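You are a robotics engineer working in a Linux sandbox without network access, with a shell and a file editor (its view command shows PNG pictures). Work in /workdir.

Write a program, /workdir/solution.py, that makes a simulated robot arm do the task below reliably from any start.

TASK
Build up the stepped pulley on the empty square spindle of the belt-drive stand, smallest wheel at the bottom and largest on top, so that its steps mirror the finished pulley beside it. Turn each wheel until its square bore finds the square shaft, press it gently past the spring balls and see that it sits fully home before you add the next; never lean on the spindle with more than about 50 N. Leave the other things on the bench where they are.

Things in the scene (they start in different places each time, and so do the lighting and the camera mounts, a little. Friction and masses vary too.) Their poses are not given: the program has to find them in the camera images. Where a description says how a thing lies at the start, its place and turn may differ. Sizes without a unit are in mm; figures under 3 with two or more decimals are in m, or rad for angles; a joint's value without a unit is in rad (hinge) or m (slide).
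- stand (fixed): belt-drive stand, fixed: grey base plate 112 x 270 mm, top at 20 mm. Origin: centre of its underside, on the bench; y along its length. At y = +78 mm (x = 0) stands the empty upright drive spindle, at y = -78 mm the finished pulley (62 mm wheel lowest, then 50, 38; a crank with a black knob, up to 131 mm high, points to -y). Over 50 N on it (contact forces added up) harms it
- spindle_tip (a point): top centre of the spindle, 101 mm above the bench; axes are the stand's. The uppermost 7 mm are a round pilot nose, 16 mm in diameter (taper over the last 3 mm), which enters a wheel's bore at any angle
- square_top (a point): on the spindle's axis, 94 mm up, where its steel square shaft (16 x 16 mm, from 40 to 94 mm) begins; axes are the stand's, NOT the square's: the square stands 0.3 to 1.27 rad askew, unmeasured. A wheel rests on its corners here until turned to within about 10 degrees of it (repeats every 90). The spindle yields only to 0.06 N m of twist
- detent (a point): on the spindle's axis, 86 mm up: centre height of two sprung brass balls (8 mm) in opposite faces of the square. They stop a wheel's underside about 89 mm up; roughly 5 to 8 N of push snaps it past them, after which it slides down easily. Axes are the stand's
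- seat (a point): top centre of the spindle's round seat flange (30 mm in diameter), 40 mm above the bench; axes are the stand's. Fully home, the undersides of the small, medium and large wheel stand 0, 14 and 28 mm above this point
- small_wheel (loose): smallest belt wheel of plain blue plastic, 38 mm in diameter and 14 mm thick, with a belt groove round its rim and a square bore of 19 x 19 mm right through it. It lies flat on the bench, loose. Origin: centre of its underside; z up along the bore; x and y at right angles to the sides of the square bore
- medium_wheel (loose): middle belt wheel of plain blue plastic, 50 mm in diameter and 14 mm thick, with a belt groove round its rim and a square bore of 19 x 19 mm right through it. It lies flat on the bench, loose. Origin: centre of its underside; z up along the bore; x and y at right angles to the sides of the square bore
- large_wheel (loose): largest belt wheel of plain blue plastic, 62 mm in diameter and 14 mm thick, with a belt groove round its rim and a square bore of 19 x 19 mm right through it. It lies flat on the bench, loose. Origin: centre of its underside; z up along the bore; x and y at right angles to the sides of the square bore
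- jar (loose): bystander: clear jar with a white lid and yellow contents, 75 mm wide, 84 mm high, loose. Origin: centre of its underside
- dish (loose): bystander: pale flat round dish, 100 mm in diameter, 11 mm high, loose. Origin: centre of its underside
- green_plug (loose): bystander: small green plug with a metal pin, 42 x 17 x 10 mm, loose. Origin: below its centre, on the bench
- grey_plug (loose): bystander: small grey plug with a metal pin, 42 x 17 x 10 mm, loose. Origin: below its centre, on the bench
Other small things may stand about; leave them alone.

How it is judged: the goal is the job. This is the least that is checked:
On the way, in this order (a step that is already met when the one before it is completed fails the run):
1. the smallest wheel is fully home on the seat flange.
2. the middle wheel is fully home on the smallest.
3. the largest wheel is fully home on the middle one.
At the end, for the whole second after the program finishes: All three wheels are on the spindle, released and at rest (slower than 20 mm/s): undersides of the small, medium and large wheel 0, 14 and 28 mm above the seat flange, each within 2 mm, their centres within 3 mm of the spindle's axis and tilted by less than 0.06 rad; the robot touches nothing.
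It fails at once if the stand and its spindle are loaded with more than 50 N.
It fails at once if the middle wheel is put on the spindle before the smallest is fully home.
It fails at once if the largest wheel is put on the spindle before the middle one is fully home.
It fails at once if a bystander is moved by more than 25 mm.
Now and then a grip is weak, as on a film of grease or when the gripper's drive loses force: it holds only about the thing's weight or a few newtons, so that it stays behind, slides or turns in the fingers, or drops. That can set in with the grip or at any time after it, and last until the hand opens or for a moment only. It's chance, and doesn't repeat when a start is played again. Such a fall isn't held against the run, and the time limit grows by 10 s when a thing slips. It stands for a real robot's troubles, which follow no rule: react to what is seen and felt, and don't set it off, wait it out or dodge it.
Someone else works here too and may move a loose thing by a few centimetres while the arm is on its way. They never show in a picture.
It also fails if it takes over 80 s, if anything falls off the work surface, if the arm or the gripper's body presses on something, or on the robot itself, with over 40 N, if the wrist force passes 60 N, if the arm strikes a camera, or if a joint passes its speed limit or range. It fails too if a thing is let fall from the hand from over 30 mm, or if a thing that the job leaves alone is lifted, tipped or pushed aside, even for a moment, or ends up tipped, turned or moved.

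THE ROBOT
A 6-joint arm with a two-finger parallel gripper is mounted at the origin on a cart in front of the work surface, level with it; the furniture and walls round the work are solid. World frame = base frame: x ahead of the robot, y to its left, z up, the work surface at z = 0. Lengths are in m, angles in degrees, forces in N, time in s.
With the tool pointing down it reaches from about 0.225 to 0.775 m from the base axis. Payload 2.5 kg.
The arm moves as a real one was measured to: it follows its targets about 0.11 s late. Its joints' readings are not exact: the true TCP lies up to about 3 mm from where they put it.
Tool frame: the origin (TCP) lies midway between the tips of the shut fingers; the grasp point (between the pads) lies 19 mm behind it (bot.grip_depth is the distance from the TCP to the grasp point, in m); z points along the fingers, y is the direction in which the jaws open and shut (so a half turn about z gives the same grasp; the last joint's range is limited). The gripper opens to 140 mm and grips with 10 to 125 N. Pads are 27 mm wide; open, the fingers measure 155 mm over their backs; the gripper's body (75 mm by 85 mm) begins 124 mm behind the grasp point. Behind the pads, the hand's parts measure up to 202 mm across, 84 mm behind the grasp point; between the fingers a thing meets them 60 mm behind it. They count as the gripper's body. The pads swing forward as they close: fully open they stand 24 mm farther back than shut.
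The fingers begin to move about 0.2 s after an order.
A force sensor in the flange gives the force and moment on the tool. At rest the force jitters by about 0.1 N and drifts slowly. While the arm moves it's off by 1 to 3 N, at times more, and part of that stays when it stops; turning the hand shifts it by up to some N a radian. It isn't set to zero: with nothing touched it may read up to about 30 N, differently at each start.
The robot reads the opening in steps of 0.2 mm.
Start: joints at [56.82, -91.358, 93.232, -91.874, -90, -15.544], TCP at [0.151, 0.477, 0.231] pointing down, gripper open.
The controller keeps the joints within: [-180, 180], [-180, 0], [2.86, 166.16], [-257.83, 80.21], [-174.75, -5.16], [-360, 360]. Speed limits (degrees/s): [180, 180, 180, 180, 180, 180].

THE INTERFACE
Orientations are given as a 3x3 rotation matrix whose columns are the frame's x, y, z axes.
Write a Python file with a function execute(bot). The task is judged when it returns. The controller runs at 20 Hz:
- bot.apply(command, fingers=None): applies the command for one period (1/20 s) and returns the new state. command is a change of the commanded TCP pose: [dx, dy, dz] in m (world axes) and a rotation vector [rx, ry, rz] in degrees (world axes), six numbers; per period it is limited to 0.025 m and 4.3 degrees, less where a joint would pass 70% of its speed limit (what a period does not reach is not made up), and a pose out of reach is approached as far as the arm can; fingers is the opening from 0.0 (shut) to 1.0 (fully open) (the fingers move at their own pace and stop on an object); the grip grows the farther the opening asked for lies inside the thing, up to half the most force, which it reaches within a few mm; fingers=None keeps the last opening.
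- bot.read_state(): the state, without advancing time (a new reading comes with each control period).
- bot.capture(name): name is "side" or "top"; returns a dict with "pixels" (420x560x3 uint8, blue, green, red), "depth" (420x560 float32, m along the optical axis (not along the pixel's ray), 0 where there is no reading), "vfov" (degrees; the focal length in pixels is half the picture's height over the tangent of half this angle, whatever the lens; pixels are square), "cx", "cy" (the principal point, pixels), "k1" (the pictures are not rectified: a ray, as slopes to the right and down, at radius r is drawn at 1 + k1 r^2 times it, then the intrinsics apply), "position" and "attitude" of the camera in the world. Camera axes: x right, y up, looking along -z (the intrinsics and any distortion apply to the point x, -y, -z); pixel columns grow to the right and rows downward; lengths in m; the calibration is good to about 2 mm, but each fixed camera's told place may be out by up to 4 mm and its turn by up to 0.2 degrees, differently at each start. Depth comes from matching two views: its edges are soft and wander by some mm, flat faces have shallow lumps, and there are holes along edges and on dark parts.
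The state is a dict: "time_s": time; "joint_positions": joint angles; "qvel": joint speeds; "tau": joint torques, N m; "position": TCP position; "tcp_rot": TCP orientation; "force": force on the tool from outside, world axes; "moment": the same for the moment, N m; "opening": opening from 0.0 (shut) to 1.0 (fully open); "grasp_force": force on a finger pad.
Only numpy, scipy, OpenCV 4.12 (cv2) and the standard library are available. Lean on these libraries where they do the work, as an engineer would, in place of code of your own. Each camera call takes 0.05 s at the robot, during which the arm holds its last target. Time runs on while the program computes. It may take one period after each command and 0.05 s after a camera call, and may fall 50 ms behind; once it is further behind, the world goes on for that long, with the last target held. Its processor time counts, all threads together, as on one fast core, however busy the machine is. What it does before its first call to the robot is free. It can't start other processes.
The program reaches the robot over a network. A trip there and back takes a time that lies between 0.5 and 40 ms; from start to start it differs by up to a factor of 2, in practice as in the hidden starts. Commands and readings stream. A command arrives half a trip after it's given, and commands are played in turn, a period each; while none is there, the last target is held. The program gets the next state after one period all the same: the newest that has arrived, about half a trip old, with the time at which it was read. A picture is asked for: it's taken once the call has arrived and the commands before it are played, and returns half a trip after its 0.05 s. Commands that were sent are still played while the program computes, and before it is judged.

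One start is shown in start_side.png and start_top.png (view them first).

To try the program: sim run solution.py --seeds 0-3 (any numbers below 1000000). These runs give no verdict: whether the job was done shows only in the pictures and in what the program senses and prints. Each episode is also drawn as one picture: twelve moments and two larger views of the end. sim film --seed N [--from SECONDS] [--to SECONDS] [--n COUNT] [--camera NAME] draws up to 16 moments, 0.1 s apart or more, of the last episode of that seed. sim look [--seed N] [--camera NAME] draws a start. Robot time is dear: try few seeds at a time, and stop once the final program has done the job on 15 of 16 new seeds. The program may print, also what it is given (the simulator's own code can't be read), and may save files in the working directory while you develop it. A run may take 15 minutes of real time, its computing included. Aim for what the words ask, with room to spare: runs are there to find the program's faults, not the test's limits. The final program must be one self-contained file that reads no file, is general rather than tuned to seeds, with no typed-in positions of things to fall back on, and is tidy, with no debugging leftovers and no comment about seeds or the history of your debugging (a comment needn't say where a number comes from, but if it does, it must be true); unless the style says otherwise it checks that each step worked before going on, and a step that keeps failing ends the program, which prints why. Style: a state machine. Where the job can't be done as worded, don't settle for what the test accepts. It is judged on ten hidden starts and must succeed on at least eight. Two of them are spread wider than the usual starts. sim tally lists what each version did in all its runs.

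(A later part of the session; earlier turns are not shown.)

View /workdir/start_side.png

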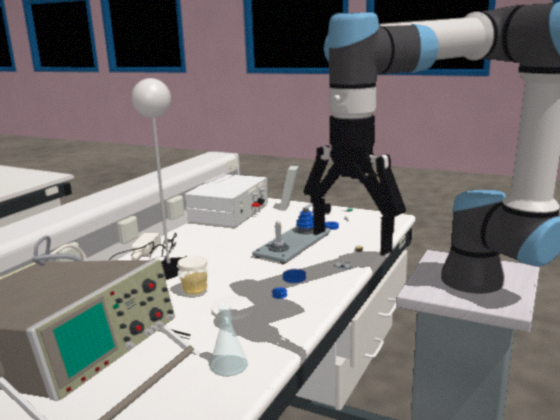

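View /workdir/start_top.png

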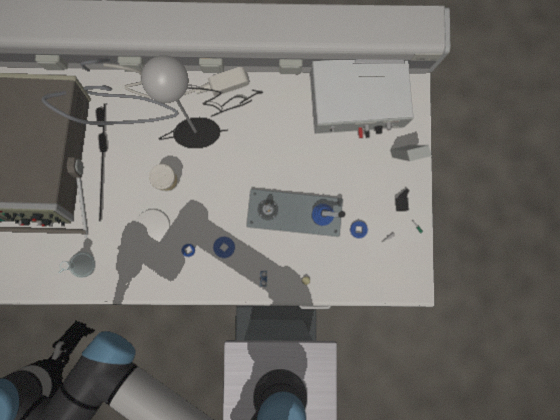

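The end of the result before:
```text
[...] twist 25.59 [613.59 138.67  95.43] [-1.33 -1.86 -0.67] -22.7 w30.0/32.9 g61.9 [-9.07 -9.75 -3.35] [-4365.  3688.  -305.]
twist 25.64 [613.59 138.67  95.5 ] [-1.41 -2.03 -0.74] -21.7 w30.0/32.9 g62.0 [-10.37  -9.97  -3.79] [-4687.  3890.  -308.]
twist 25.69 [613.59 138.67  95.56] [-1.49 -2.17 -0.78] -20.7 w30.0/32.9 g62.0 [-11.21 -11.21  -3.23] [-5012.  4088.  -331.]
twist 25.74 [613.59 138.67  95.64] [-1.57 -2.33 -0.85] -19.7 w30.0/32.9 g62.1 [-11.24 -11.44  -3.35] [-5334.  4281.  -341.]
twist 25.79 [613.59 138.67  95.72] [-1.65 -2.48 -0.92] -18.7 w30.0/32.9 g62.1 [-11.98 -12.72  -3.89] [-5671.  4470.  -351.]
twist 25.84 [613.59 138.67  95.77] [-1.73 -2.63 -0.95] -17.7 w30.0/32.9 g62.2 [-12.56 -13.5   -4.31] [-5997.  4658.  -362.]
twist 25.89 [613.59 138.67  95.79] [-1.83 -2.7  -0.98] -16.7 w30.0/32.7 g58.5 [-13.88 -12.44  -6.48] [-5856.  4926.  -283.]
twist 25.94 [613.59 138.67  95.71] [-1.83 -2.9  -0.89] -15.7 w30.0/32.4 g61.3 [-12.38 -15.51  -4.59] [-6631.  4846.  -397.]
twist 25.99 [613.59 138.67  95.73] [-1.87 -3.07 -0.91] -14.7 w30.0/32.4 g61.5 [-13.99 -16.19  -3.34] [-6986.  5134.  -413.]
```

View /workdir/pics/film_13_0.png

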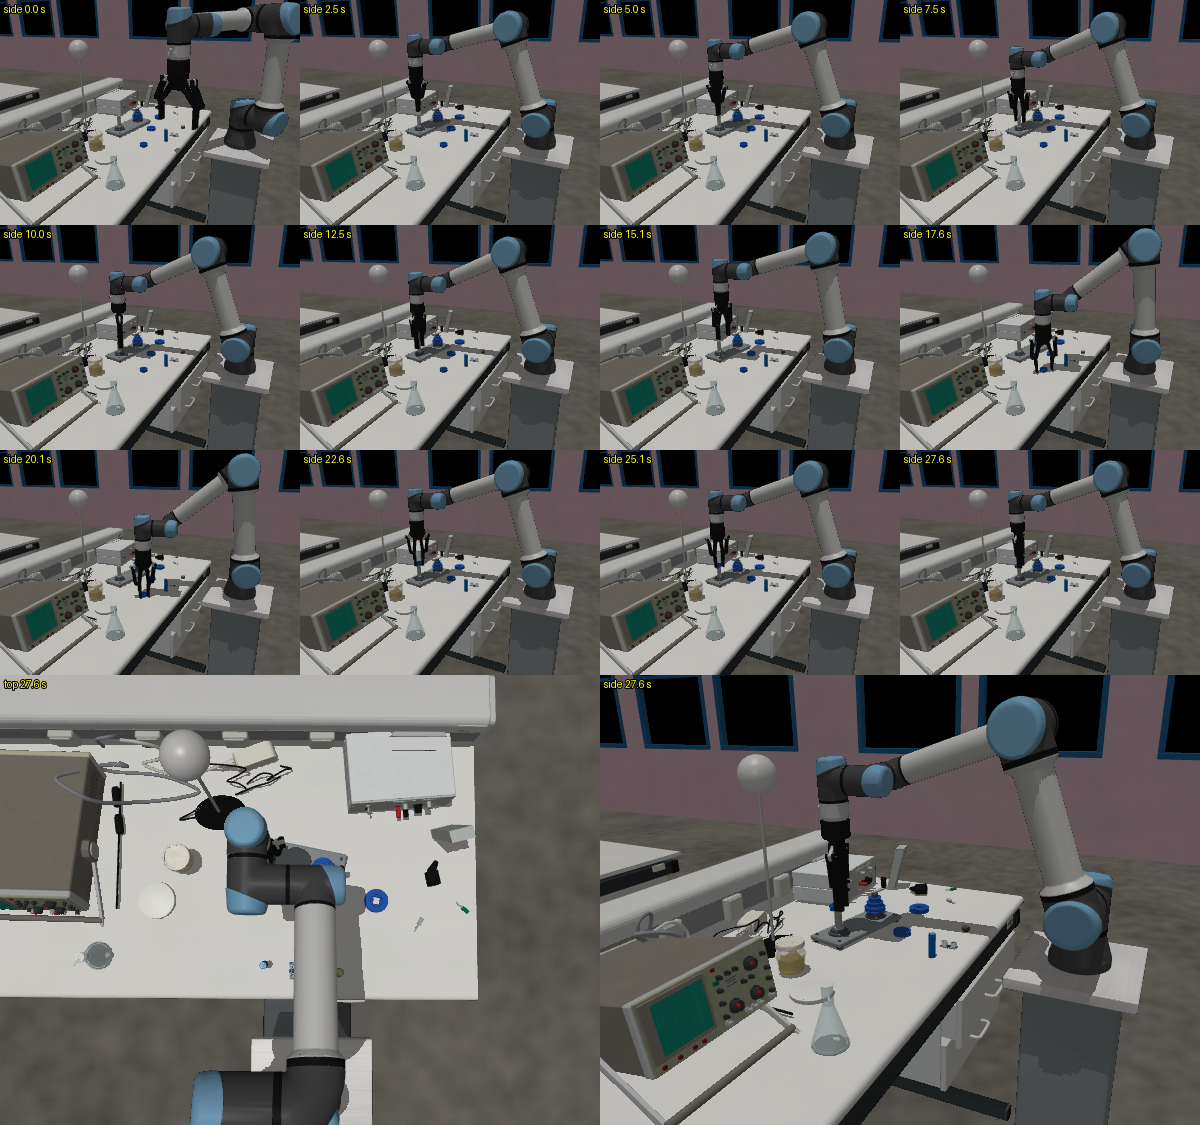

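```bash
cd /workdir; cat > solution.py <<'E'
"""Stack three belt wheels on the square spindle of the belt-drive stand.

The top camera finds the stand and the wheels.  The fingers then feel the
spindle's round nose, which ties the camera's frame to the arm's.  Each wheel
is lowered on to the nose, turned until its bore drops on to the square and
pressed home, with the hand giving way sideways.  The side camera checks that
a wheel is still in place before it is gripped and that it is home afterwards.

Lengths are in m, angles in degrees, forces in N.  The tool always points
down; its yaw is the heading of its x axis, so the jaws move along yaw + 90.
"""
from collections import Counter, deque
from dataclasses import dataclass
from enum import Enum, auto

import cv2
import numpy as np
from scipy.optimize import least_squares

# Wheels
NAMES = ("small", "medium", "large")
DIAMETERS = (0.038, 0.050, 0.062)
THICKNESS = 0.014

# Stand, in its own frame
PLATE_HALF = np.array([0.056, 0.135])
PLATE_TOP = 0.020
SCREWS = np.array([[x, y] for x in (-0.042, 0.042) for y in (-0.121, 0.121)])
SPINDLE_Y = 0.078
BEARING_RADIUS = 0.029
NOSE_DIAMETER = 0.016
TIP, SQUARE_TOP, DETENT_STOP, SEAT = 0.101, 0.094, 0.089, 0.040
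LEAST_SKEW = 17.0           # of the square against the stand's axes
SQUARE_PLAY = 10.0          # a bore fits within this angle of the square

# Robot
PERIOD = 0.05
STROKE = 0.140
PAD_HALF_WIDTH = 0.0135
REACH = (0.235, 0.770)
SENSOR_TO_PADS = 0.32       # lever that turns side force into flange moment
ARM_STIFFNESS = 12e3        # N/m, vertical, at the spindle's distance
FINGER_STIFFNESS = 16e3     # N/m
GIVE = 3e-5                 # m per period and N of force error

# Working values
TRAVEL_HEIGHT = 0.150       # clears the crank's knob
HOVER_HEIGHT = 0.060        # the side camera sees under the fingers
TIP_CLEARANCE = 0.0015      # fingertips above a gripped wheel's underside
JAW_MARGIN = 0.022
SQUEEZE = 0.010
FIRM_GRIP = 30.0
TURN_FORCE = 4.5            # too light to drag the spindle round
PRESS_FORCE = 15.0
BUMP_FORCE = 25.0
MAX_RETRIES = 4
DOWN = np.array([0.0, 0.0, -1.0])


class Failure(Exception):
    """The job cannot be continued."""


class Bump(Exception):
    """The arm met a force that no step intends."""


# ---------------------------------------------------------------- geometry

def unit(degrees):
    angle = np.radians(degrees)
    return np.stack([np.cos(angle), np.sin(angle)], -1)


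def heading(xy):
    return np.degrees(np.arctan2(xy[1], xy[0]))


def wrap(degrees, period):
    return (degrees + period / 2) % period - period / 2


def at_height(xy, z):
    xy = np.asarray(xy, float)
    return np.concatenate([xy, np.full(xy.shape[:-1] + (1,), z)], -1)


def grid(*axes):
    return np.stack(np.meshgrid(*axes, indexing="ij"), -1)


def place(points, origin, yaw):
    """Points (n, 2) of the frames with the given origins and yaws."""
    yaw = np.asarray(yaw, float)[..., None]
    return (np.asarray(origin)[..., None, :] + unit(yaw) * points[:, :1]
            + unit(yaw + 90) * points[:, 1:])


def pad_setback(opening):
    """How far the fingertips stand behind the TCP (0.1 m swinging links)."""
    return 0.1 * (1 - np.sqrt(1 - (opening / 0.2 - 0.049) ** 2))


def home_height(index):
    return SEAT + index * THICKNESS


# -------------------------------------------------------------- perception

@dataclass
class Stand:
    centre: np.ndarray
    yaw: float

    @property
    def spindle(self):
        return self.centre + SPINDLE_Y * unit(self.yaw + 90)

    @property
    def pulley(self):
        return self.centre - SPINDLE_Y * unit(self.yaw + 90)

    def pulley_wheels(self):
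        """The finished pulley as discs: (centre, underside, diameter)."""
        return [(self.pulley, home_height(i), diameter)
                for i, diameter in enumerate(reversed(DIAMETERS))]

    def plate_distance(self, xy):
        """Distance outside the plate's edge; negative on the plate."""
        local = unit([self.yaw, self.yaw + 90]) @ (xy - self.centre)
        return np.max(np.abs(local) - PLATE_HALF)


@dataclass
class Wheel:
    centre: np.ndarray
    underside: float
    bore_yaw: float
    flat: bool


class View:
    """The mean of a few pictures from one camera, with its lens model."""

    def __init__(self, bot, name, count):
        self.shots = [bot.capture(name) for _ in range(count)]
        shot = self.shots[0]
        self.origin, self.attitude = shot["position"], shot["attitude"]
        self.k1 = shot["k1"]
        self.principal = np.array([shot["cx"], shot["cy"]])
        self.focal = len(shot["pixels"]) / 2 / np.tan(np.radians(shot["vfov"] / 2))
        image = np.mean([s["pixels"] for s in self.shots], 0, dtype=np.float32)
        blue, _, red = cv2.split(image)
        self.grey = cv2.cvtColor(image, cv2.COLOR_BGR2GRAY)
        self.chroma = blue - red
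        self.blue = np.clip((self.chroma / (blue + red + 30) - 0.08) / 0.16, 0, 1)

    def project(self, points):
        local = (points - self.origin) @ self.attitude
        slope = local[..., :2] / local[..., 2:] * [-1, 1]
        stretch = 1 + self.k1 * np.sum(slope ** 2, -1, keepdims=True)
        return self.principal + self.focal * slope * stretch

    def sample(self, image, xy, z):
        """An image's values at a 2-D array of points on the level z."""
        pixels = self.project(at_height(xy, z)).astype(np.float32)
        return cv2.remap(image, pixels, None, cv2.INTER_CUBIC)


class TopView(View):
    """Finds things on the bench; positions are in the top camera's world."""

    CELL = 0.0025

    def __init__(self, bot):
        super().__init__(bot, "top", 3)
        depths = np.array([s["depth"] for s in self.shots])
        depth = depths.sum(0) / np.maximum((depths > 0).sum(0), 1)
        rows, columns = depth.shape
        drawn = (grid(np.arange(rows), np.arange(columns))[..., ::-1]
                 - self.principal) / self.focal
        slope = drawn / (1 + self.k1 * np.sum(drawn ** 2, -1, keepdims=True))
        rays = at_height(slope * [1, -1], -1.0) @ self.attitude.T
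        self.points = self.origin + rays * depth[..., None]
        height = self.points[..., 2]
        height -= np.median(height[np.abs(height) < 0.02])
        height[depth == 0] = 0
        self.height = height.astype(np.float32)
        self.cells = grid(np.arange(0, REACH[1], self.CELL),
                          np.arange(-REACH[1], REACH[1], self.CELL))
        radius = np.linalg.norm(self.cells, axis=-1)
        self.reachable = (radius > REACH[0]) & (radius < REACH[1])

    def dark_spots(self, size):
        kernel = np.ones((size, size), np.uint8)
        return cv2.morphologyEx(self.grey, cv2.MORPH_BLACKHAT, kernel)

    def find_stand(self):
        """Pulley first, then the plate it stands on, then the plate's screws."""
        raised = (self.blue > 0.6) & (self.height > SEAT) & (self.height < TIP)
        level = SEAT + THICKNESS
        cover = self.sample(raised.astype(np.float32), self.cells, level)
        window = round(DIAMETERS[1] / self.CELL) | 1
        cover = cv2.GaussianBlur(cover, (window, window), window / 3) * self.reachable
        if cover.max() < 0.4:
            return None
        pulley = self.cells[cover > 0.8 * cover.max()].mean(0)

        yaws = np.arange(-180.0, 180.0, 2.0)
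        plate = grid(np.linspace(-0.045, 0.045, 7), np.linspace(0.05, 0.2, 10))
        heights = self.sample(self.height, place(plate.reshape(-1, 2), pulley, yaws),
                              PLATE_TOP)
        misfit = np.minimum(np.abs(heights - PLATE_TOP), PLATE_TOP).mean(1)
        yaw = yaws[misfit.argmin()]

        spots = cv2.GaussianBlur(self.dark_spots(5), (0, 0), 0.8)
        pose = np.r_[pulley + SPINDLE_Y * unit(yaw + 90), yaw]
        shifts, turns = np.linspace(-0.012, 0.012, 21), np.linspace(-6, 6, 21)
        for scale in (1.0, 0.15):
            poses = pose + scale * grid(shifts, shifts, turns).reshape(-1, 3)
            dark = self.sample(spots, place(SCREWS, poses[:, :2], poses[:, 2]), PLATE_TOP)
            best = np.sqrt(np.maximum(dark, 0)).sum(1).argmax()
            pose = poses[best]
        if np.sum(dark[best] > 4) < 3:
            return None
        return Stand(pose[:2], pose[2])

    def find_wheel(self, diameter, stand):
        """The loose wheel of this diameter, or None."""
        radius = diameter / 2
        span = np.arange(-16, 17) * self.CELL
        distance = np.linalg.norm(grid(span, span), axis=-1)
        rim = np.abs(distance - (radius - 0.0035)) < 0.002
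        around = np.abs(distance - (radius + 0.004)) < 0.002
        bore = distance < 0.006
        kernel = rim / rim.sum() - around / around.sum() - 0.5 * bore / bore.sum()
        low_blue = self.blue * (self.height < SEAT + THICKNESS)
        score = cv2.filter2D(self.sample(low_blue, self.cells, THICKNESS / 2), -1, kernel)
        score *= self.reachable
        for axis in (stand.spindle, stand.pulley):
            score[np.linalg.norm(self.cells - axis, axis=-1) < 0.02] = 0
        if score.max() < 0.5:
            return None
        seen = at_height(self.cells.reshape(-1, 2)[score.argmax()], THICKNESS / 2)

        face = seen[:2] + 0.75 * radius * unit(np.arange(0, 360, 15))[None]
        underside = np.median(self.sample(self.height, face, seen[2])) - THICKNESS
        ray = (seen - self.origin) / (seen[2] - self.origin[2])
        centre = seen[:2] + ray[:2] * underside
        edge = stand.plate_distance(centre)
        support = PLATE_TOP if edge < 0 else 0.0
        flat = (-0.012 < underside - support < 0.007
                and not -0.003 < edge < radius - 0.003
                and np.linalg.norm(centre - stand.spindle) > BEARING_RADIUS + radius)
        underside = support if flat else max(underside, 0.0)
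        centre, bore_yaw = self.fit_wheel(seen[:2] + ray[:2] * underside, radius,
                                          underside + THICKNESS / 2)
        return Wheel(centre, underside, bore_yaw, flat)

    def fit_wheel(self, centre, radius, z):
        """Centre from the rim's edge; bore yaw from the hole's 4th harmonic."""
        angles = np.arange(0, 360, 7.5)
        spokes = unit(angles)
        radii = np.arange(0, radius + 0.007, 0.0005)
        near_rim = radii > radius - 0.0045
        for _ in range(3):
            profile = self.sample(self.chroma, centre + spokes[:, None] * radii[:, None], z)
            ground = np.median(profile[:, -1])
            cover = (profile - ground) / (np.median(profile.max(1)) - ground)
            cover = np.clip(2 * cover - 0.5, 0, 1)
            edge = radii[near_rim][0] + 0.0005 * cover[:, near_rim].sum(1)
            fit = least_squares(lambda p: spokes @ p[:2] + p[2] - edge * 1e3,
                                [0, 0, radius * 1e3], loss="cauchy", f_scale=0.4)
            centre = centre + fit.x[:2] * 1e-3
        hole = (1 - cover[:, radii < 0.0145]).sum(1)
        harmonic = np.sum(hole * np.exp(4j * np.radians(angles)))
        return centre, np.degrees(np.angle(-harmonic)) / 4

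    def grasp_yaw(self, wheel, diameter, preferred):
        """The yaw that keeps the open hand farthest from the wheel's neighbours."""
        offset = self.points[..., :2] - wheel.centre
        distance = np.linalg.norm(offset, axis=-1)
        height = self.height - wheel.underside
        weight = (np.clip((height - 0.005) / 0.006, 0, 1)
                  + 0.3 * (self.dark_spots(9) > 25) + self.blue)
        near = (distance > diameter / 2 + 0.005) & (distance < 0.14) & (weight > 0)
        offset, height, weight = offset[near], height[near], weight[near]
        flare = np.clip((height - 0.02) / 0.06, 0, 1)
        half_span = (diameter + JAW_MARGIN) / 2 + 0.010 + 0.040 * flare
        half_width = PAD_HALF_WIDTH + 0.010 * flare
        yaws = preferred + np.arange(-90.0, 90.0, 5.0)
        gap = np.hypot(np.maximum(np.abs(unit(yaws) @ offset.T) - half_width, 0),
                       np.maximum(np.abs(unit(yaws + 90) @ offset.T) - half_span, 0))
        crowding = np.exp(-gap / 0.006) @ weight
        return yaws[np.argmin(crowding + np.abs(yaws - preferred) / 45)]


class SideView(View):
    """Compares blue outlines with discs: (centre, underside, diameter)."""

    ZOOM = 4

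    def __init__(self, bot, shift=(0.0, 0.0)):
        super().__init__(bot, "side", 1)
        self.principal = self.principal + shift

    def outline(self, disc):
        centre, underside, diameter = disc
        rim = centre + diameter / 2 * unit(np.arange(0, 360, 10))
        return self.project(np.r_[at_height(rim, underside),
                                  at_height(rim, underside + THICKNESS)])

    def window(self, discs, margin):
        """Corner and enlarged blue map of the picture round the discs."""
        pixels = np.concatenate([self.outline(disc) for disc in discs])
        corner = pixels.min(0) - margin
        size = ((np.ptp(pixels, axis=0) + 2 * margin) * self.ZOOM).astype(int)
        warp = self.ZOOM * np.c_[np.eye(2), -corner]
        return corner, cv2.warpAffine(self.blue, warp, tuple(size))

    def draw(self, discs, corner, shape):
        mask = np.zeros(shape, np.float32)
        for disc in discs:
            pixels = np.rint((self.outline(disc) - corner) * self.ZOOM)
            cv2.fillConvexPoly(mask, cv2.convexHull(pixels.astype(np.int32)), 1)
        return mask

    def match(self, discs):
        """Pixel shift at which the discs fit best, and the correlation there."""
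        search = 8
        corner, blue = self.window(discs, search + 3)
        pad = search * self.ZOOM
        template = self.draw(discs, corner, blue.shape)[pad:-pad, pad:-pad]
        scores = cv2.matchTemplate(blue, template, cv2.TM_CCOEFF_NORMED)
        _, score, _, location = cv2.minMaxLoc(scores)
        return (np.array(location) - pad) / self.ZOOM, score

    def height_on_spindle(self, index, stand):
        """Underside of this wheel on the spindle, or None if it is not there."""
        heights = np.arange(home_height(index) - 0.006, TIP + 0.003, 0.001)
        discs = [(stand.spindle, z, DIAMETERS[index]) for z in heights]
        others = stand.pulley_wheels() + [(stand.spindle, home_height(i), DIAMETERS[i])
                                          for i in range(index)]
        corner, blue = self.window([discs[0], discs[-1]], 2)
        free = 1 - self.draw(others, corner, blue.shape)
        masks = [self.draw([disc], corner, blue.shape) * free for disc in discs]
        best = np.argmax([np.sum(mask * (blue - 0.5)) for mask in masks])
        filled = np.sum(masks[best] * blue) > 0.65 * masks[best].sum()
        return heights[best] if filled else None


# ------------------------------------------------------------------ motion

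class Arm:
    """Keeps the commanded pose and offers free, guarded and compliant moves."""

    def __init__(self, bot):
        self.bot = bot
        self.state = bot.read_state()
        self.target = self.position.copy()
        self.yaw = heading(self.state["tcp_rot"][:, 0])
        self.jaws = STROKE
        self.zero_force, self.zero_moment = self.state["force"], self.state["moment"]

    @property
    def position(self):
        return self.state["position"]

    @property
    def opening(self):
        return self.state["opening"] * STROKE

    @property
    def load(self):
        """Force on the fingers; the moment gives the steadier side force."""
        mx, my, _ = (self.state["moment"] - self.zero_moment) / SENSOR_TO_PADS
        return np.array([-my, mx, self.state["force"][2] - self.zero_force[2]])

    def step(self, move=(0.0, 0.0, 0.0), turn=0.0):
        self.state = self.bot.apply(np.r_[move, 0, 0, turn], self.jaws / STROKE)
        self.target = self.target + move
        self.yaw += turn

    def wait(self, periods):
        for _ in range(periods):
            self.step()

    def tare(self):
        """Come to rest clear of everything and zero the force sensor."""
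        self.wait(2)
        readings = []
        for _ in range(3):
            self.step()
            readings.append(np.r_[self.state["force"], self.state["moment"]])
        self.zero_force, self.zero_moment = np.split(np.mean(readings, 0), 2)

    def set_jaws(self, opening):
        """Order an opening and wait until the fingers have stopped."""
        self.jaws = opening
        self.wait(5)
        for _ in range(20):
            before = self.opening
            self.step()
            if abs(self.opening - before) < 0.0005:
                break

    def move(self, goal, yaw=None, speed=0.42):
        """Smooth move through free space, kept clear of the robot's base."""
        start, start_yaw = self.target, self.yaw
        turn = 0.0 if yaw is None else yaw - start_yaw
        length = np.linalg.norm(goal - start)
        last_joint = heading(goal) - heading(start) - turn
        duration = max(1.5 * length / speed, np.sqrt(6 * length / 2.0),
                       1.5 * abs(turn) / 84, 1.5 * abs(last_joint) / 100, PERIOD)
        least_radius = min(0.3, np.hypot(*start[:2]), np.hypot(*goal[:2]))
        limit = BUMP_FORCE + np.linalg.norm(self.load)
        for t in np.linspace(0, 1, int(np.ceil(duration / PERIOD)) + 1)[1:]:
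            share = t * t * (3 - 2 * t)
            point = start + share * (goal - start)
            point[:2] *= max(1.0, least_radius / np.hypot(*point[:2]))
            self.step(point - self.target, start_yaw + share * turn - self.yaw)
            if np.linalg.norm(self.load) > limit:
                raise Bump

    def move_z(self, z, speed=0.42):
        self.move(at_height(self.target[:2], z), speed=speed)

    def travel(self, xy, yaw):
        """Go up to the travel height and across."""
        if self.target[2] < TRAVEL_HEIGHT - 0.001:
            self.move_z(TRAVEL_HEIGHT)
        self.move(at_height(xy, TRAVEL_HEIGHT), yaw)

    def feel(self, direction, distance, speed):
        """Creep until contact, back off, and return where it was (or None)."""
        threshold = 3.5 if direction[2] else 1.2
        for _ in range(max(1, round(distance / speed / PERIOD))):
            self.step(direction * speed * PERIOD)
            force = -self.load @ direction
            if force > threshold:
                contact = self.position - direction * force / FINGER_STIFFNESS
                self.step(direction * ((contact - self.target) @ direction - 0.001))
                return contact
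        return None

    def bear_down(self, force, speed, turn=0.0):
        """One period of pushing down with this force, giving way sideways."""
        load = self.load
        side = np.linalg.norm(load[:2])
        if side > BUMP_FORCE or load[2] > force + BUMP_FORCE:
            raise Bump
        slide = load[:2] / max(side, 1e-6) * GIVE * max(side - 0.4, 0)
        sink = speed * PERIOD
        if load[2] > 0.4 * force:
            # The arm follows late: take back any lead that would overshoot the force.
            lead = self.position[2] - self.target[2]
            sink = min(sink, GIVE * (force - load[2]), 1.5 * force / ARM_STIFFNESS - lead)
        self.step(np.r_[slide, -sink], turn)

    def push(self, force, speed, floor):
        """Bear down until the TCP passes the floor (False) or is stopped (True)."""
        heights = deque(maxlen=6)
        while self.position[2] > floor:
            self.bear_down(force, speed)
            if self.load[2] < 0.6 * force:
                heights.clear()
                continue
            heights.append(self.position[2])
            if len(heights) == heights.maxlen and heights[0] - heights[-1] < 0.0002:
                return True
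        return False


# ----------------------------------------------------------- state machine

class State(Enum):
    FIND_STAND = auto()
    TOUCH_TIP = auto()
    TOUCH_NOSE = auto()
    FIND_WHEEL = auto()
    APPROACH = auto()
    GRASP = auto()
    CARRY = auto()
    LOWER = auto()
    TURN = auto()
    PRESS = auto()
    RELEASE = auto()
    INSPECT = auto()
    REGRIP = auto()
    LAY_DOWN = auto()
    LOOK_AGAIN = auto()
    BACK_OFF = auto()
    DONE = auto()


class Job:
    """One method for each state; it checks its own result and names the next."""

    def __init__(self, bot):
        self.bot = bot
        self.arm = Arm(bot)
        self.look_pose = self.arm.target.copy()
        self.retries = Counter()
        self.top = None                 # latest top view
        self.stand = None
        self.side_shift = np.zeros(2)   # side camera against top camera, pixels
        self.offset = np.zeros(2)       # arm's frame against top camera's
        self.bench = 0.0                # the bench's height in the arm's frame
        self.located = False            # the spindle has been felt
        self.square_yaw = None          # where a bore is first tried
        self.index = 0                  # the wheel being fitted
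        self.wheel = None
        self.free_spot = None           # where that wheel first lay
        self.doubted = None             # place that the side camera did not confirm
        self.bore_in_hand = 0.0         # bore yaw minus hand yaw
        self.hang = 0.0                 # TCP height minus the wheel's underside
        self.hang_doubt = 0.0           # how far that may be wrong
        self.seated = False             # the wheel was felt to stop at its home

    def run(self):
        state = State.FIND_STAND
        while state is not State.DONE:
            try:
                state = getattr(self, state.name.lower())()
            except Bump:
                state = self.retry(f"unexpected force in {state.name}", State.BACK_OFF)

    def retry(self, reason, state):
        """Go to a recovery state, unless this fault keeps coming back."""
        message = f"{NAMES[self.index]} wheel: {reason}"
        self.retries[message] += 1
        if self.retries[message] > MAX_RETRIES:
            raise Failure(message)
        print(f"{self.arm.state['time_s']:.1f} s, {message}; next {state.name}")
        return state

    @property
    def diameter(self):
        return DIAMETERS[self.index]

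    @property
    def axis(self):
        return self.stand.spindle + self.offset

    def tcp_height(self, underside):
        """TCP height at which the held wheel's underside is at this height."""
        return self.bench + underside + self.hang

    def holding(self):
        return abs(self.arm.opening - self.diameter) < 0.003

    def close_on_wheel(self):
        self.arm.set_jaws(self.diameter - SQUEEZE)
        return self.holding() and self.arm.state["grasp_force"] > FIRM_GRIP

    def height_on_spindle(self):
        return SideView(self.bot, self.side_shift).height_on_spindle(self.index, self.stand)

    # Locating the spindle

    def find_stand(self):
        self.top = TopView(self.bot)
        self.stand = self.top.find_stand()
        if self.stand is None:
            return self.retry("the stand is not to be seen", State.FIND_STAND)
        self.square_yaw = self.stand.yaw + LEAST_SKEW + SQUARE_PLAY / 2
        return State.TOUCH_TIP

    def touch_tip(self):
        """Register the side camera on the pulley, then feel the tip's height."""
        arm = self.arm
        arm.jaws = 0.0
        arm.travel(self.axis, arm.yaw)
        self.side_shift, score = SideView(self.bot).match(self.stand.pulley_wheels())
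        if score < 0.5:
            return self.retry("the side camera does not see the pulley", State.TOUCH_TIP)
        arm.move_z(TIP + 0.005)
        arm.tare()
        contact = arm.feel(DOWN, 0.011, 0.009)
        self.bench = 0.0 if contact is None else contact[2] - TIP
        self.located = contact is not None
        return State.TOUCH_NOSE

    def touch_nose(self):
        """Touch the round nose with each pad, in two directions."""
        arm = self.arm
        gap = 0.011
        arm.move_z(self.bench + TIP + 0.004)
        arm.set_jaws(NOSE_DIAMETER + 2 * gap)
        level = self.bench + SQUARE_TOP + 0.0015 - pad_setback(arm.opening)
        if arm.feel(DOWN, arm.target[2] - level, 0.02) is not None:
            return self.retry("a finger lands on the spindle", State.TOUCH_TIP)
        first_guess = self.offset
        for yaw in (arm.yaw, arm.yaw - 90):
            arm.move(at_height(self.axis, level), yaw)
            arm.tare()
            across = at_height(unit(yaw + 90), 0.0)
            first = arm.feel(across, 2 * gap, 0.016)
            if first is None:
                return self.retry("the nose is not felt", State.TOUCH_TIP)
            arm.move(first - across * (2 * gap - 0.005))
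            second = arm.feel(-across, 0.010, 0.016)
            if second is None:
                return self.retry("the nose is not felt", State.TOUCH_TIP)
            error = ((first + second)[:2] / 2 - self.axis) @ across[:2]
            self.offset = self.offset + error * across[:2]
            width = arm.opening - (first - second) @ across
            self.located &= abs(width - NOSE_DIAMETER) < 0.002
        arm.move(at_height(self.axis, level))
        self.located &= np.linalg.norm(self.offset - first_guess) < 0.009
        if not self.located:
            return self.retry("the nose does not feel as expected", State.TOUCH_TIP)
        return State.FIND_WHEEL

    # Fetching a wheel

    def find_wheel(self):
        self.wheel = self.top.find_wheel(self.diameter, self.stand)
        if self.wheel is None:
            return self.retry("not found on the bench", State.LOOK_AGAIN)
        if self.free_spot is None:
            self.free_spot = self.wheel.centre
        return State.APPROACH

    def approach(self):
        """Hover over the wheel and see that nobody has moved it meanwhile."""
        arm, wheel = self.arm, self.wheel
        arm.jaws = self.diameter + JAW_MARGIN
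        yaw = self.top.grasp_yaw(wheel, self.diameter, arm.yaw)
        arm.travel(wheel.centre + self.offset, yaw)
        arm.move_z(self.bench + wheel.underside + HOVER_HEIGHT)
        disc = (wheel.centre, wheel.underside, self.diameter)
        shift, score = SideView(self.bot, self.side_shift).match([disc])
        confirmed = score > 0.6 and np.linalg.norm(shift) < 1.8
        seen_twice = (self.doubted is not None
                      and np.linalg.norm(wheel.centre - self.doubted) < 0.003)
        if wheel.flat and not (confirmed or seen_twice):
            self.doubted = wheel.centre
            return self.retry("not seen where it lay", State.LOOK_AGAIN)
        return State.GRASP

    def grasp(self):
        arm, wheel = self.arm, self.wheel
        self.hang, self.hang_doubt = TIP_CLEARANCE - pad_setback(self.diameter), 0.0
        tips_on_top = self.bench + wheel.underside + THICKNESS - pad_setback(arm.jaws)
        if wheel.flat:
            arm.move_z(tips_on_top + 0.003)
            arm.tare()
            if arm.feel(DOWN, 0.006, 0.012) is not None:
                return self.retry("a finger lands on something", State.LOOK_AGAIN)
            arm.move_z(self.tcp_height(wheel.underside), 0.05)
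        else:
            arm.move_z(tips_on_top + 0.020)
            arm.tare()
            if arm.feel(DOWN, arm.target[2] - self.tcp_height(0.0), 0.012) is not None:
                arm.move_z(arm.target[2] + 0.003)
        while not self.close_on_wheel():
            weak = self.holding()
            arm.set_jaws(self.diameter + JAW_MARGIN)
            if not weak:
                return self.retry("the grip missed", State.LOOK_AGAIN)
            self.retry("the grip is weak", State.GRASP)
        self.bore_in_hand = wheel.bore_yaw - arm.yaw
        return State.CARRY if wheel.flat else State.LAY_DOWN

    def carry(self):
        arm = self.arm
        arm.move_z(TRAVEL_HEIGHT, 0.25)
        if self.holding():
            turn = wrap(self.square_yaw - self.bore_in_hand - arm.yaw, 90)
            arm.move(at_height(self.axis, TRAVEL_HEIGHT), arm.yaw + turn, 0.3)
            arm.move_z(self.tcp_height(TIP + 0.012))
        if not self.holding():
            return self.retry("slipped out of the hand", State.LOOK_AGAIN)
        return State.LOWER

    # Fitting it

    def lower(self):
        """Let the nose enter the bore; the square's corners may then stop it."""
        self.arm.tare()
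        self.arm.push(TURN_FORCE, 0.02, self.tcp_height(TIP + 0.003))
        stopped = self.arm.push(TURN_FORCE, 0.010, self.tcp_height(SQUARE_TOP - 0.002))
        if not self.holding():
            return self.retry("slipped out of the hand", State.RELEASE)
        return State.TURN if stopped else State.PRESS

    def turn(self):
        """Turn under a light load until the bore drops on to the square."""
        arm = self.arm
        resting, start_yaw = arm.position[2], arm.yaw
        while arm.position[2] > resting - 0.0012:
            if arm.yaw - start_yaw > 110:
                return self.retry("the bore does not find the square", State.LAY_DOWN)
            arm.bear_down(TURN_FORCE, 0.004, 25 * PERIOD)
        return State.PRESS

    def press(self):
        """Push past the balls and on until the wheel is felt to stop."""
        arm = self.arm
        home = self.tcp_height(home_height(self.index))
        tolerance = 0.002 + self.hang_doubt
        stages = ((0.012, self.tcp_height(DETENT_STOP - 0.005)),
                  (0.025, home + tolerance + 0.003),
                  (0.010, home - tolerance - 0.001))
        stopped = any(arm.push(PRESS_FORCE, speed, floor) for speed, floor in stages)
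        if not self.holding():
            return self.retry("slipped out of the hand", State.RELEASE)
        if stopped and arm.position[2] > home + tolerance + THICKNESS / 2:
            arm.move_z(arm.position[2] + 0.0005)
            if arm.push(TURN_FORCE, 0.004, arm.position[2] - 0.003):
                return self.retry("stuck above its home", State.TURN)
            return self.retry("stuck above its home", State.PRESS)
        self.seated = stopped
        if stopped:
            self.square_yaw = arm.yaw + self.bore_in_hand
        return State.RELEASE

    def release(self):
        arm = self.arm
        arm.move_z(arm.position[2] + 0.0003)
        arm.set_jaws(self.diameter + JAW_MARGIN)
        arm.move_z(TRAVEL_HEIGHT)
        return State.INSPECT

    def inspect(self):
        """A wheel is home when it was felt to stop and is seen to sit there."""
        height = self.height_on_spindle()
        seated, self.seated = self.seated, False
        if height is None:
            return self.retry("not seen on the spindle", State.LOOK_AGAIN)
        if not seated or abs(height - home_height(self.index)) > 0.005:
            return self.retry("not fully home", State.REGRIP)
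        print(f"{self.arm.state['time_s']:.1f} s, {NAMES[self.index]} wheel is home")
        if self.index == len(DIAMETERS) - 1:
            return State.DONE
        self.index += 1
        self.free_spot = self.doubted = None
        return State.FIND_WHEEL

    # Recovery

    def regrip(self):
        """Take a fresh grip on a wheel that was left on the spindle."""
        arm = self.arm
        arm.jaws = self.diameter + JAW_MARGIN
        arm.travel(self.axis, arm.yaw)
        height = self.height_on_spindle()
        if height is None:
            return self.retry("not seen on the spindle", State.LOOK_AGAIN)
        self.hang, self.hang_doubt = TIP_CLEARANCE - pad_setback(self.diameter), 0.004
        arm.move_z(self.tcp_height(max(height, home_height(self.index) + 0.002)), 0.1)
        arm.tare()
        if not self.close_on_wheel():
            return self.retry("the new grip does not hold", State.RELEASE)
        return State.PRESS

    def lay_down(self):
        """Put the held wheel back where it first lay, to be gripped anew."""
        arm = self.arm
        while arm.position[2] < self.tcp_height(TIP + 0.005) and self.wheel.flat:
            if arm.load[2] < -BUMP_FORCE:
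                return self.retry("jammed on the spindle", State.RELEASE)
            arm.step(np.r_[GIVE * arm.load[:2], 0.015 * PERIOD])
        arm.travel(self.free_spot + self.offset, arm.yaw)
        arm.move_z(self.tcp_height(0.030))
        arm.tare()
        arm.feel(DOWN, 0.030, 0.015)
        arm.set_jaws(self.diameter + JAW_MARGIN)
        return State.LOOK_AGAIN

    def look_again(self):
        """Clear the cameras' view and look for the wheel afresh."""
        arm = self.arm
        arm.move_z(max(arm.target[2], TRAVEL_HEIGHT))
        if self.height_on_spindle() is not None:
            return self.retry("left on the spindle", State.REGRIP)
        arm.move(self.look_pose)
        self.top = TopView(self.bot)
        return State.FIND_WHEEL

    def back_off(self):
        """Take the load off after a bump and pick the job up again."""
        arm = self.arm
        for _ in range(8):
            load = arm.load
            arm.step(GIVE * load)
        if not self.located:
            return State.TOUCH_TIP
        if not self.holding():
            return State.LOOK_AGAIN
        on_spindle = (np.linalg.norm(arm.position[:2] - self.axis) < 0.01
                      and arm.position[2] < self.tcp_height(SQUARE_TOP + 0.001))
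        return State.PRESS if on_spindle else State.LAY_DOWN


def execute(bot):
    job = Job(bot)
    try:
        job.run()
    except Failure as reason:
        print(f"Giving up: {reason}")
    job.arm.wait(4)
E
cat > dev/off.py <<'E'
import sys,pickle,time,glob; sys.path.insert(0,'/workdir')
from solution import *
np.set_printoptions(precision=2,suppress=True)
class B:
    def __init__(s,d): s.d=d; s.i=0
    def capture(s,n): s.i+=1; return s.d[n][s.i%6]
for n in range(12):
    b=B(pickle.load(open(f'dev/cap{n}.pkl','rb'))); t0=time.process_time(); t=TopView(b); st=t.find_stand(); t1=time.process_time()
    sh,sc=SideView(b).match(st.pulley_wheels()); sv=SideView(b,sh)
    print(n,st.spindle*1e3,round(st.yaw,1),'side',sh,round(sc,2),sv.height_on_spindle(0,st),round(t1-t0,2))
    for D in DIAMETERS:
        t0=time.process_time(); w=t.find_wheel(D,st); y=t.grasp_yaw(w,D,0); print('    ',w.centre*1e3,w.underside,round(w.bore_yaw,1),w.flat,y,*sv.match([(w.centre,0,D)]),round(time.process_time()-t0,2))
E
python3 dev/off.py
```

```text
0 [625.78 127.5 ] -11.3 side [0.5  3.75] 0.93 None 0.05
     [425.78 225.8 ] 0.0 -44.6 True 0.0 [ 1.   -0.75] 0.8715844750404358 0.03
     [483.01  23.54] 0.0 -5.9 True 0.0 [ 0.5 -1. ] 0.8855641484260559 0.03
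     [ 517.49 -169.55] 0.0 -10.4 True -80.0 [-0.25 -1.25] 0.602608859539032 0.03
1 [591.61  52.29] 10.5 side [ 0.5 -0.5] 0.92 None 0.04
     [519.13 250.45] 0.0 18.1 True 65.0 [ 0.25 -0.75] 0.8335784673690796 0.03
     [ 396.42 -197.06] 0.0 -21.2 True 0.0 [ 0.   -0.75] 0.8529019355773926 0.03
     [453.62 115.75] 0.0 -5.9 True -45.0 [ 0.25 -1.  ] 0.8772764801979065 0.03
2 [683.27   0.77] -9.3 side [-1.75  2.75] 0.93 None 0.04
     [434.97 139.78] 0.0 -28.1 True 0.0 [ 0.5  -0.75] 0.9033769965171814 0.03
     [513.24 197.69] 0.0 16.6 True 10.0 [ 1.   -0.75] 0.9126039147377014 0.03
     [ 529.58 -125.3 ] 0.0 -30.7 True -40.0 [ 0.5  -0.75] 0.9068250060081482 0.03
3 [653.58 103.79] 2.0 side [-0.75 -1.  ] 0.93 None 0.04
     [468.3  105.73] 0.0 -21.9 True 30.0 [ 0.5  -0.25] 0.8246604800224304 0.03
     [ 533.07 -161.53] 0.0 -8.3 True 60.0 [ 1.  -0.5] 0.8054599165916443 0.03
     [521.21 169.96] 0.0 -0.7 True 5.0 [ 0.5 -0.5] 0.8794916868209839 0.03
4 [680.09  17.63] -9.9 side [-2.5  1.5] 0.92 None 0.04
     [ 539.06 -113.19] 0.0 39.0 True -35.0 [ 0.75 -0.75] 0.8263346552848816 0.03
     [322.09 322.7 ] 0.0 6.4 True 0.0 [ 1.25 -1.  ] 0.8645702600479126 0.03
     [514.32  15.6 ] 0.0 26.4 True 45.0 [ 0.75 -0.75] 0.8694583177566528 0.03
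5 [612.24 189.69] -5.1 side [-0.25  0.5 ] 0.93 None 0.04
     [ 505.55 -104.46] 0.0 34.4 True -20.0 [ 0.   -0.75] 0.8365723490715027 0.03
     [372.63 252.18] 0.0 -40.6 True 30.0 [ 0. -1.] 0.892463743686676 0.03
     [461.19  52.45] 0.0 -43.2 True 20.0 [ 0.25 -1.  ] 0.890931248664856 0.03
6 [658.93  49.93] -2.8 side [0.   0.25] 0.94 None 0.03
     [548.96 -20.14] 0.0 38.7 True 0.0 [ 0.25 -0.5 ] 0.8638018369674683 0.03
     [433.84 328.69] 0.0 -17.3 True 0.0 [ 0.  -0.5] 0.912950873374939 0.03
     [ 411.05 -112.47] 0.0 -18.5 True -65.0 [ 0.25 -0.25] 0.9130603075027466 0.03
7 [655.49  -9.58] -6.1 side [0.5  0.25] 0.93 None 0.03
     [443.25 110.06] 0.0 -11.6 True -65.0 [-0.5 -0.5] 0.8391140699386597 0.03
     [427.53 281.48] 0.0 -42.2 True 10.0 [-0.5 -0.5] 0.8944863677024841 0.03
     [465.32 -86.35] 0.0 -22.9 True 0.0 [-0.5  -0.75] 0.8741709589958191 0.03
8 [668.18   3.16] -8.2 side [-0.25  1.25] 0.81 None 0.04
     [540.11 131.28] 0.0 11.4 True 0.0 [-0.5  -0.25] 0.633396565914154 0.03
     [ 468.51 -125.26] 0.0 -17.6 True 0.0 [-0.25 -0.25] 0.7910282015800476 0.03
     [543.65 289.8 ] 0.0 -3.1 True 50.0 [ 0.   -0.25] 0.6868645548820496 0.03
9 [627.66  91.64] 6.4 side [ 0.25 -1.5 ] 0.85 None 0.03
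     [479.67  18.57] 0.0 8.3 True -15.0 [ 0.5  -0.75] 0.7411891222000122 0.03
     [506.34 135.54] 0.0 29.2 True 15.0 [ 1.   -0.75] 0.7950417995452881 0.03
     [419.12 289.9 ] 0.0 -5.2 True 10.0 [ 1.   -1.25] 0.8160015344619751 0.03
10 [566.26 -70.64] -10.9 side [-8.  -0.5] 0.6 None 0.04
     [443.91 266.59] 0.0 -28.3 True 35.0 [ 2.75 -1.  ] 0.8838294148445129 0.03
     [460.28 -16.33] 0.0 -13.5 True 10.0 [ 3.   -0.75] 0.9105532765388489 0.03
     [ 380.81 -204.67] 0.0 43.2 True -10.0 [ 3.25 -0.5 ] 0.923523485660553 0.03
11 [550.4  27.8] 6.3 side [-0.75  3.5 ] 0.89 None 0.04
     [515.28 170.11] 0.0 10.7 True -10.0 [ 0.75 -0.25] 0.7827680110931396 0.03
     [411.81 158.99] 0.0 23.3 True -80.0 [ 1.  -0.5] 0.8293923735618591 0.03
     [ 435.95 -164.13] 0.0 33.8 True -5.0 [ 0.25 -0.75] 0.8402496576309204 0.03
```

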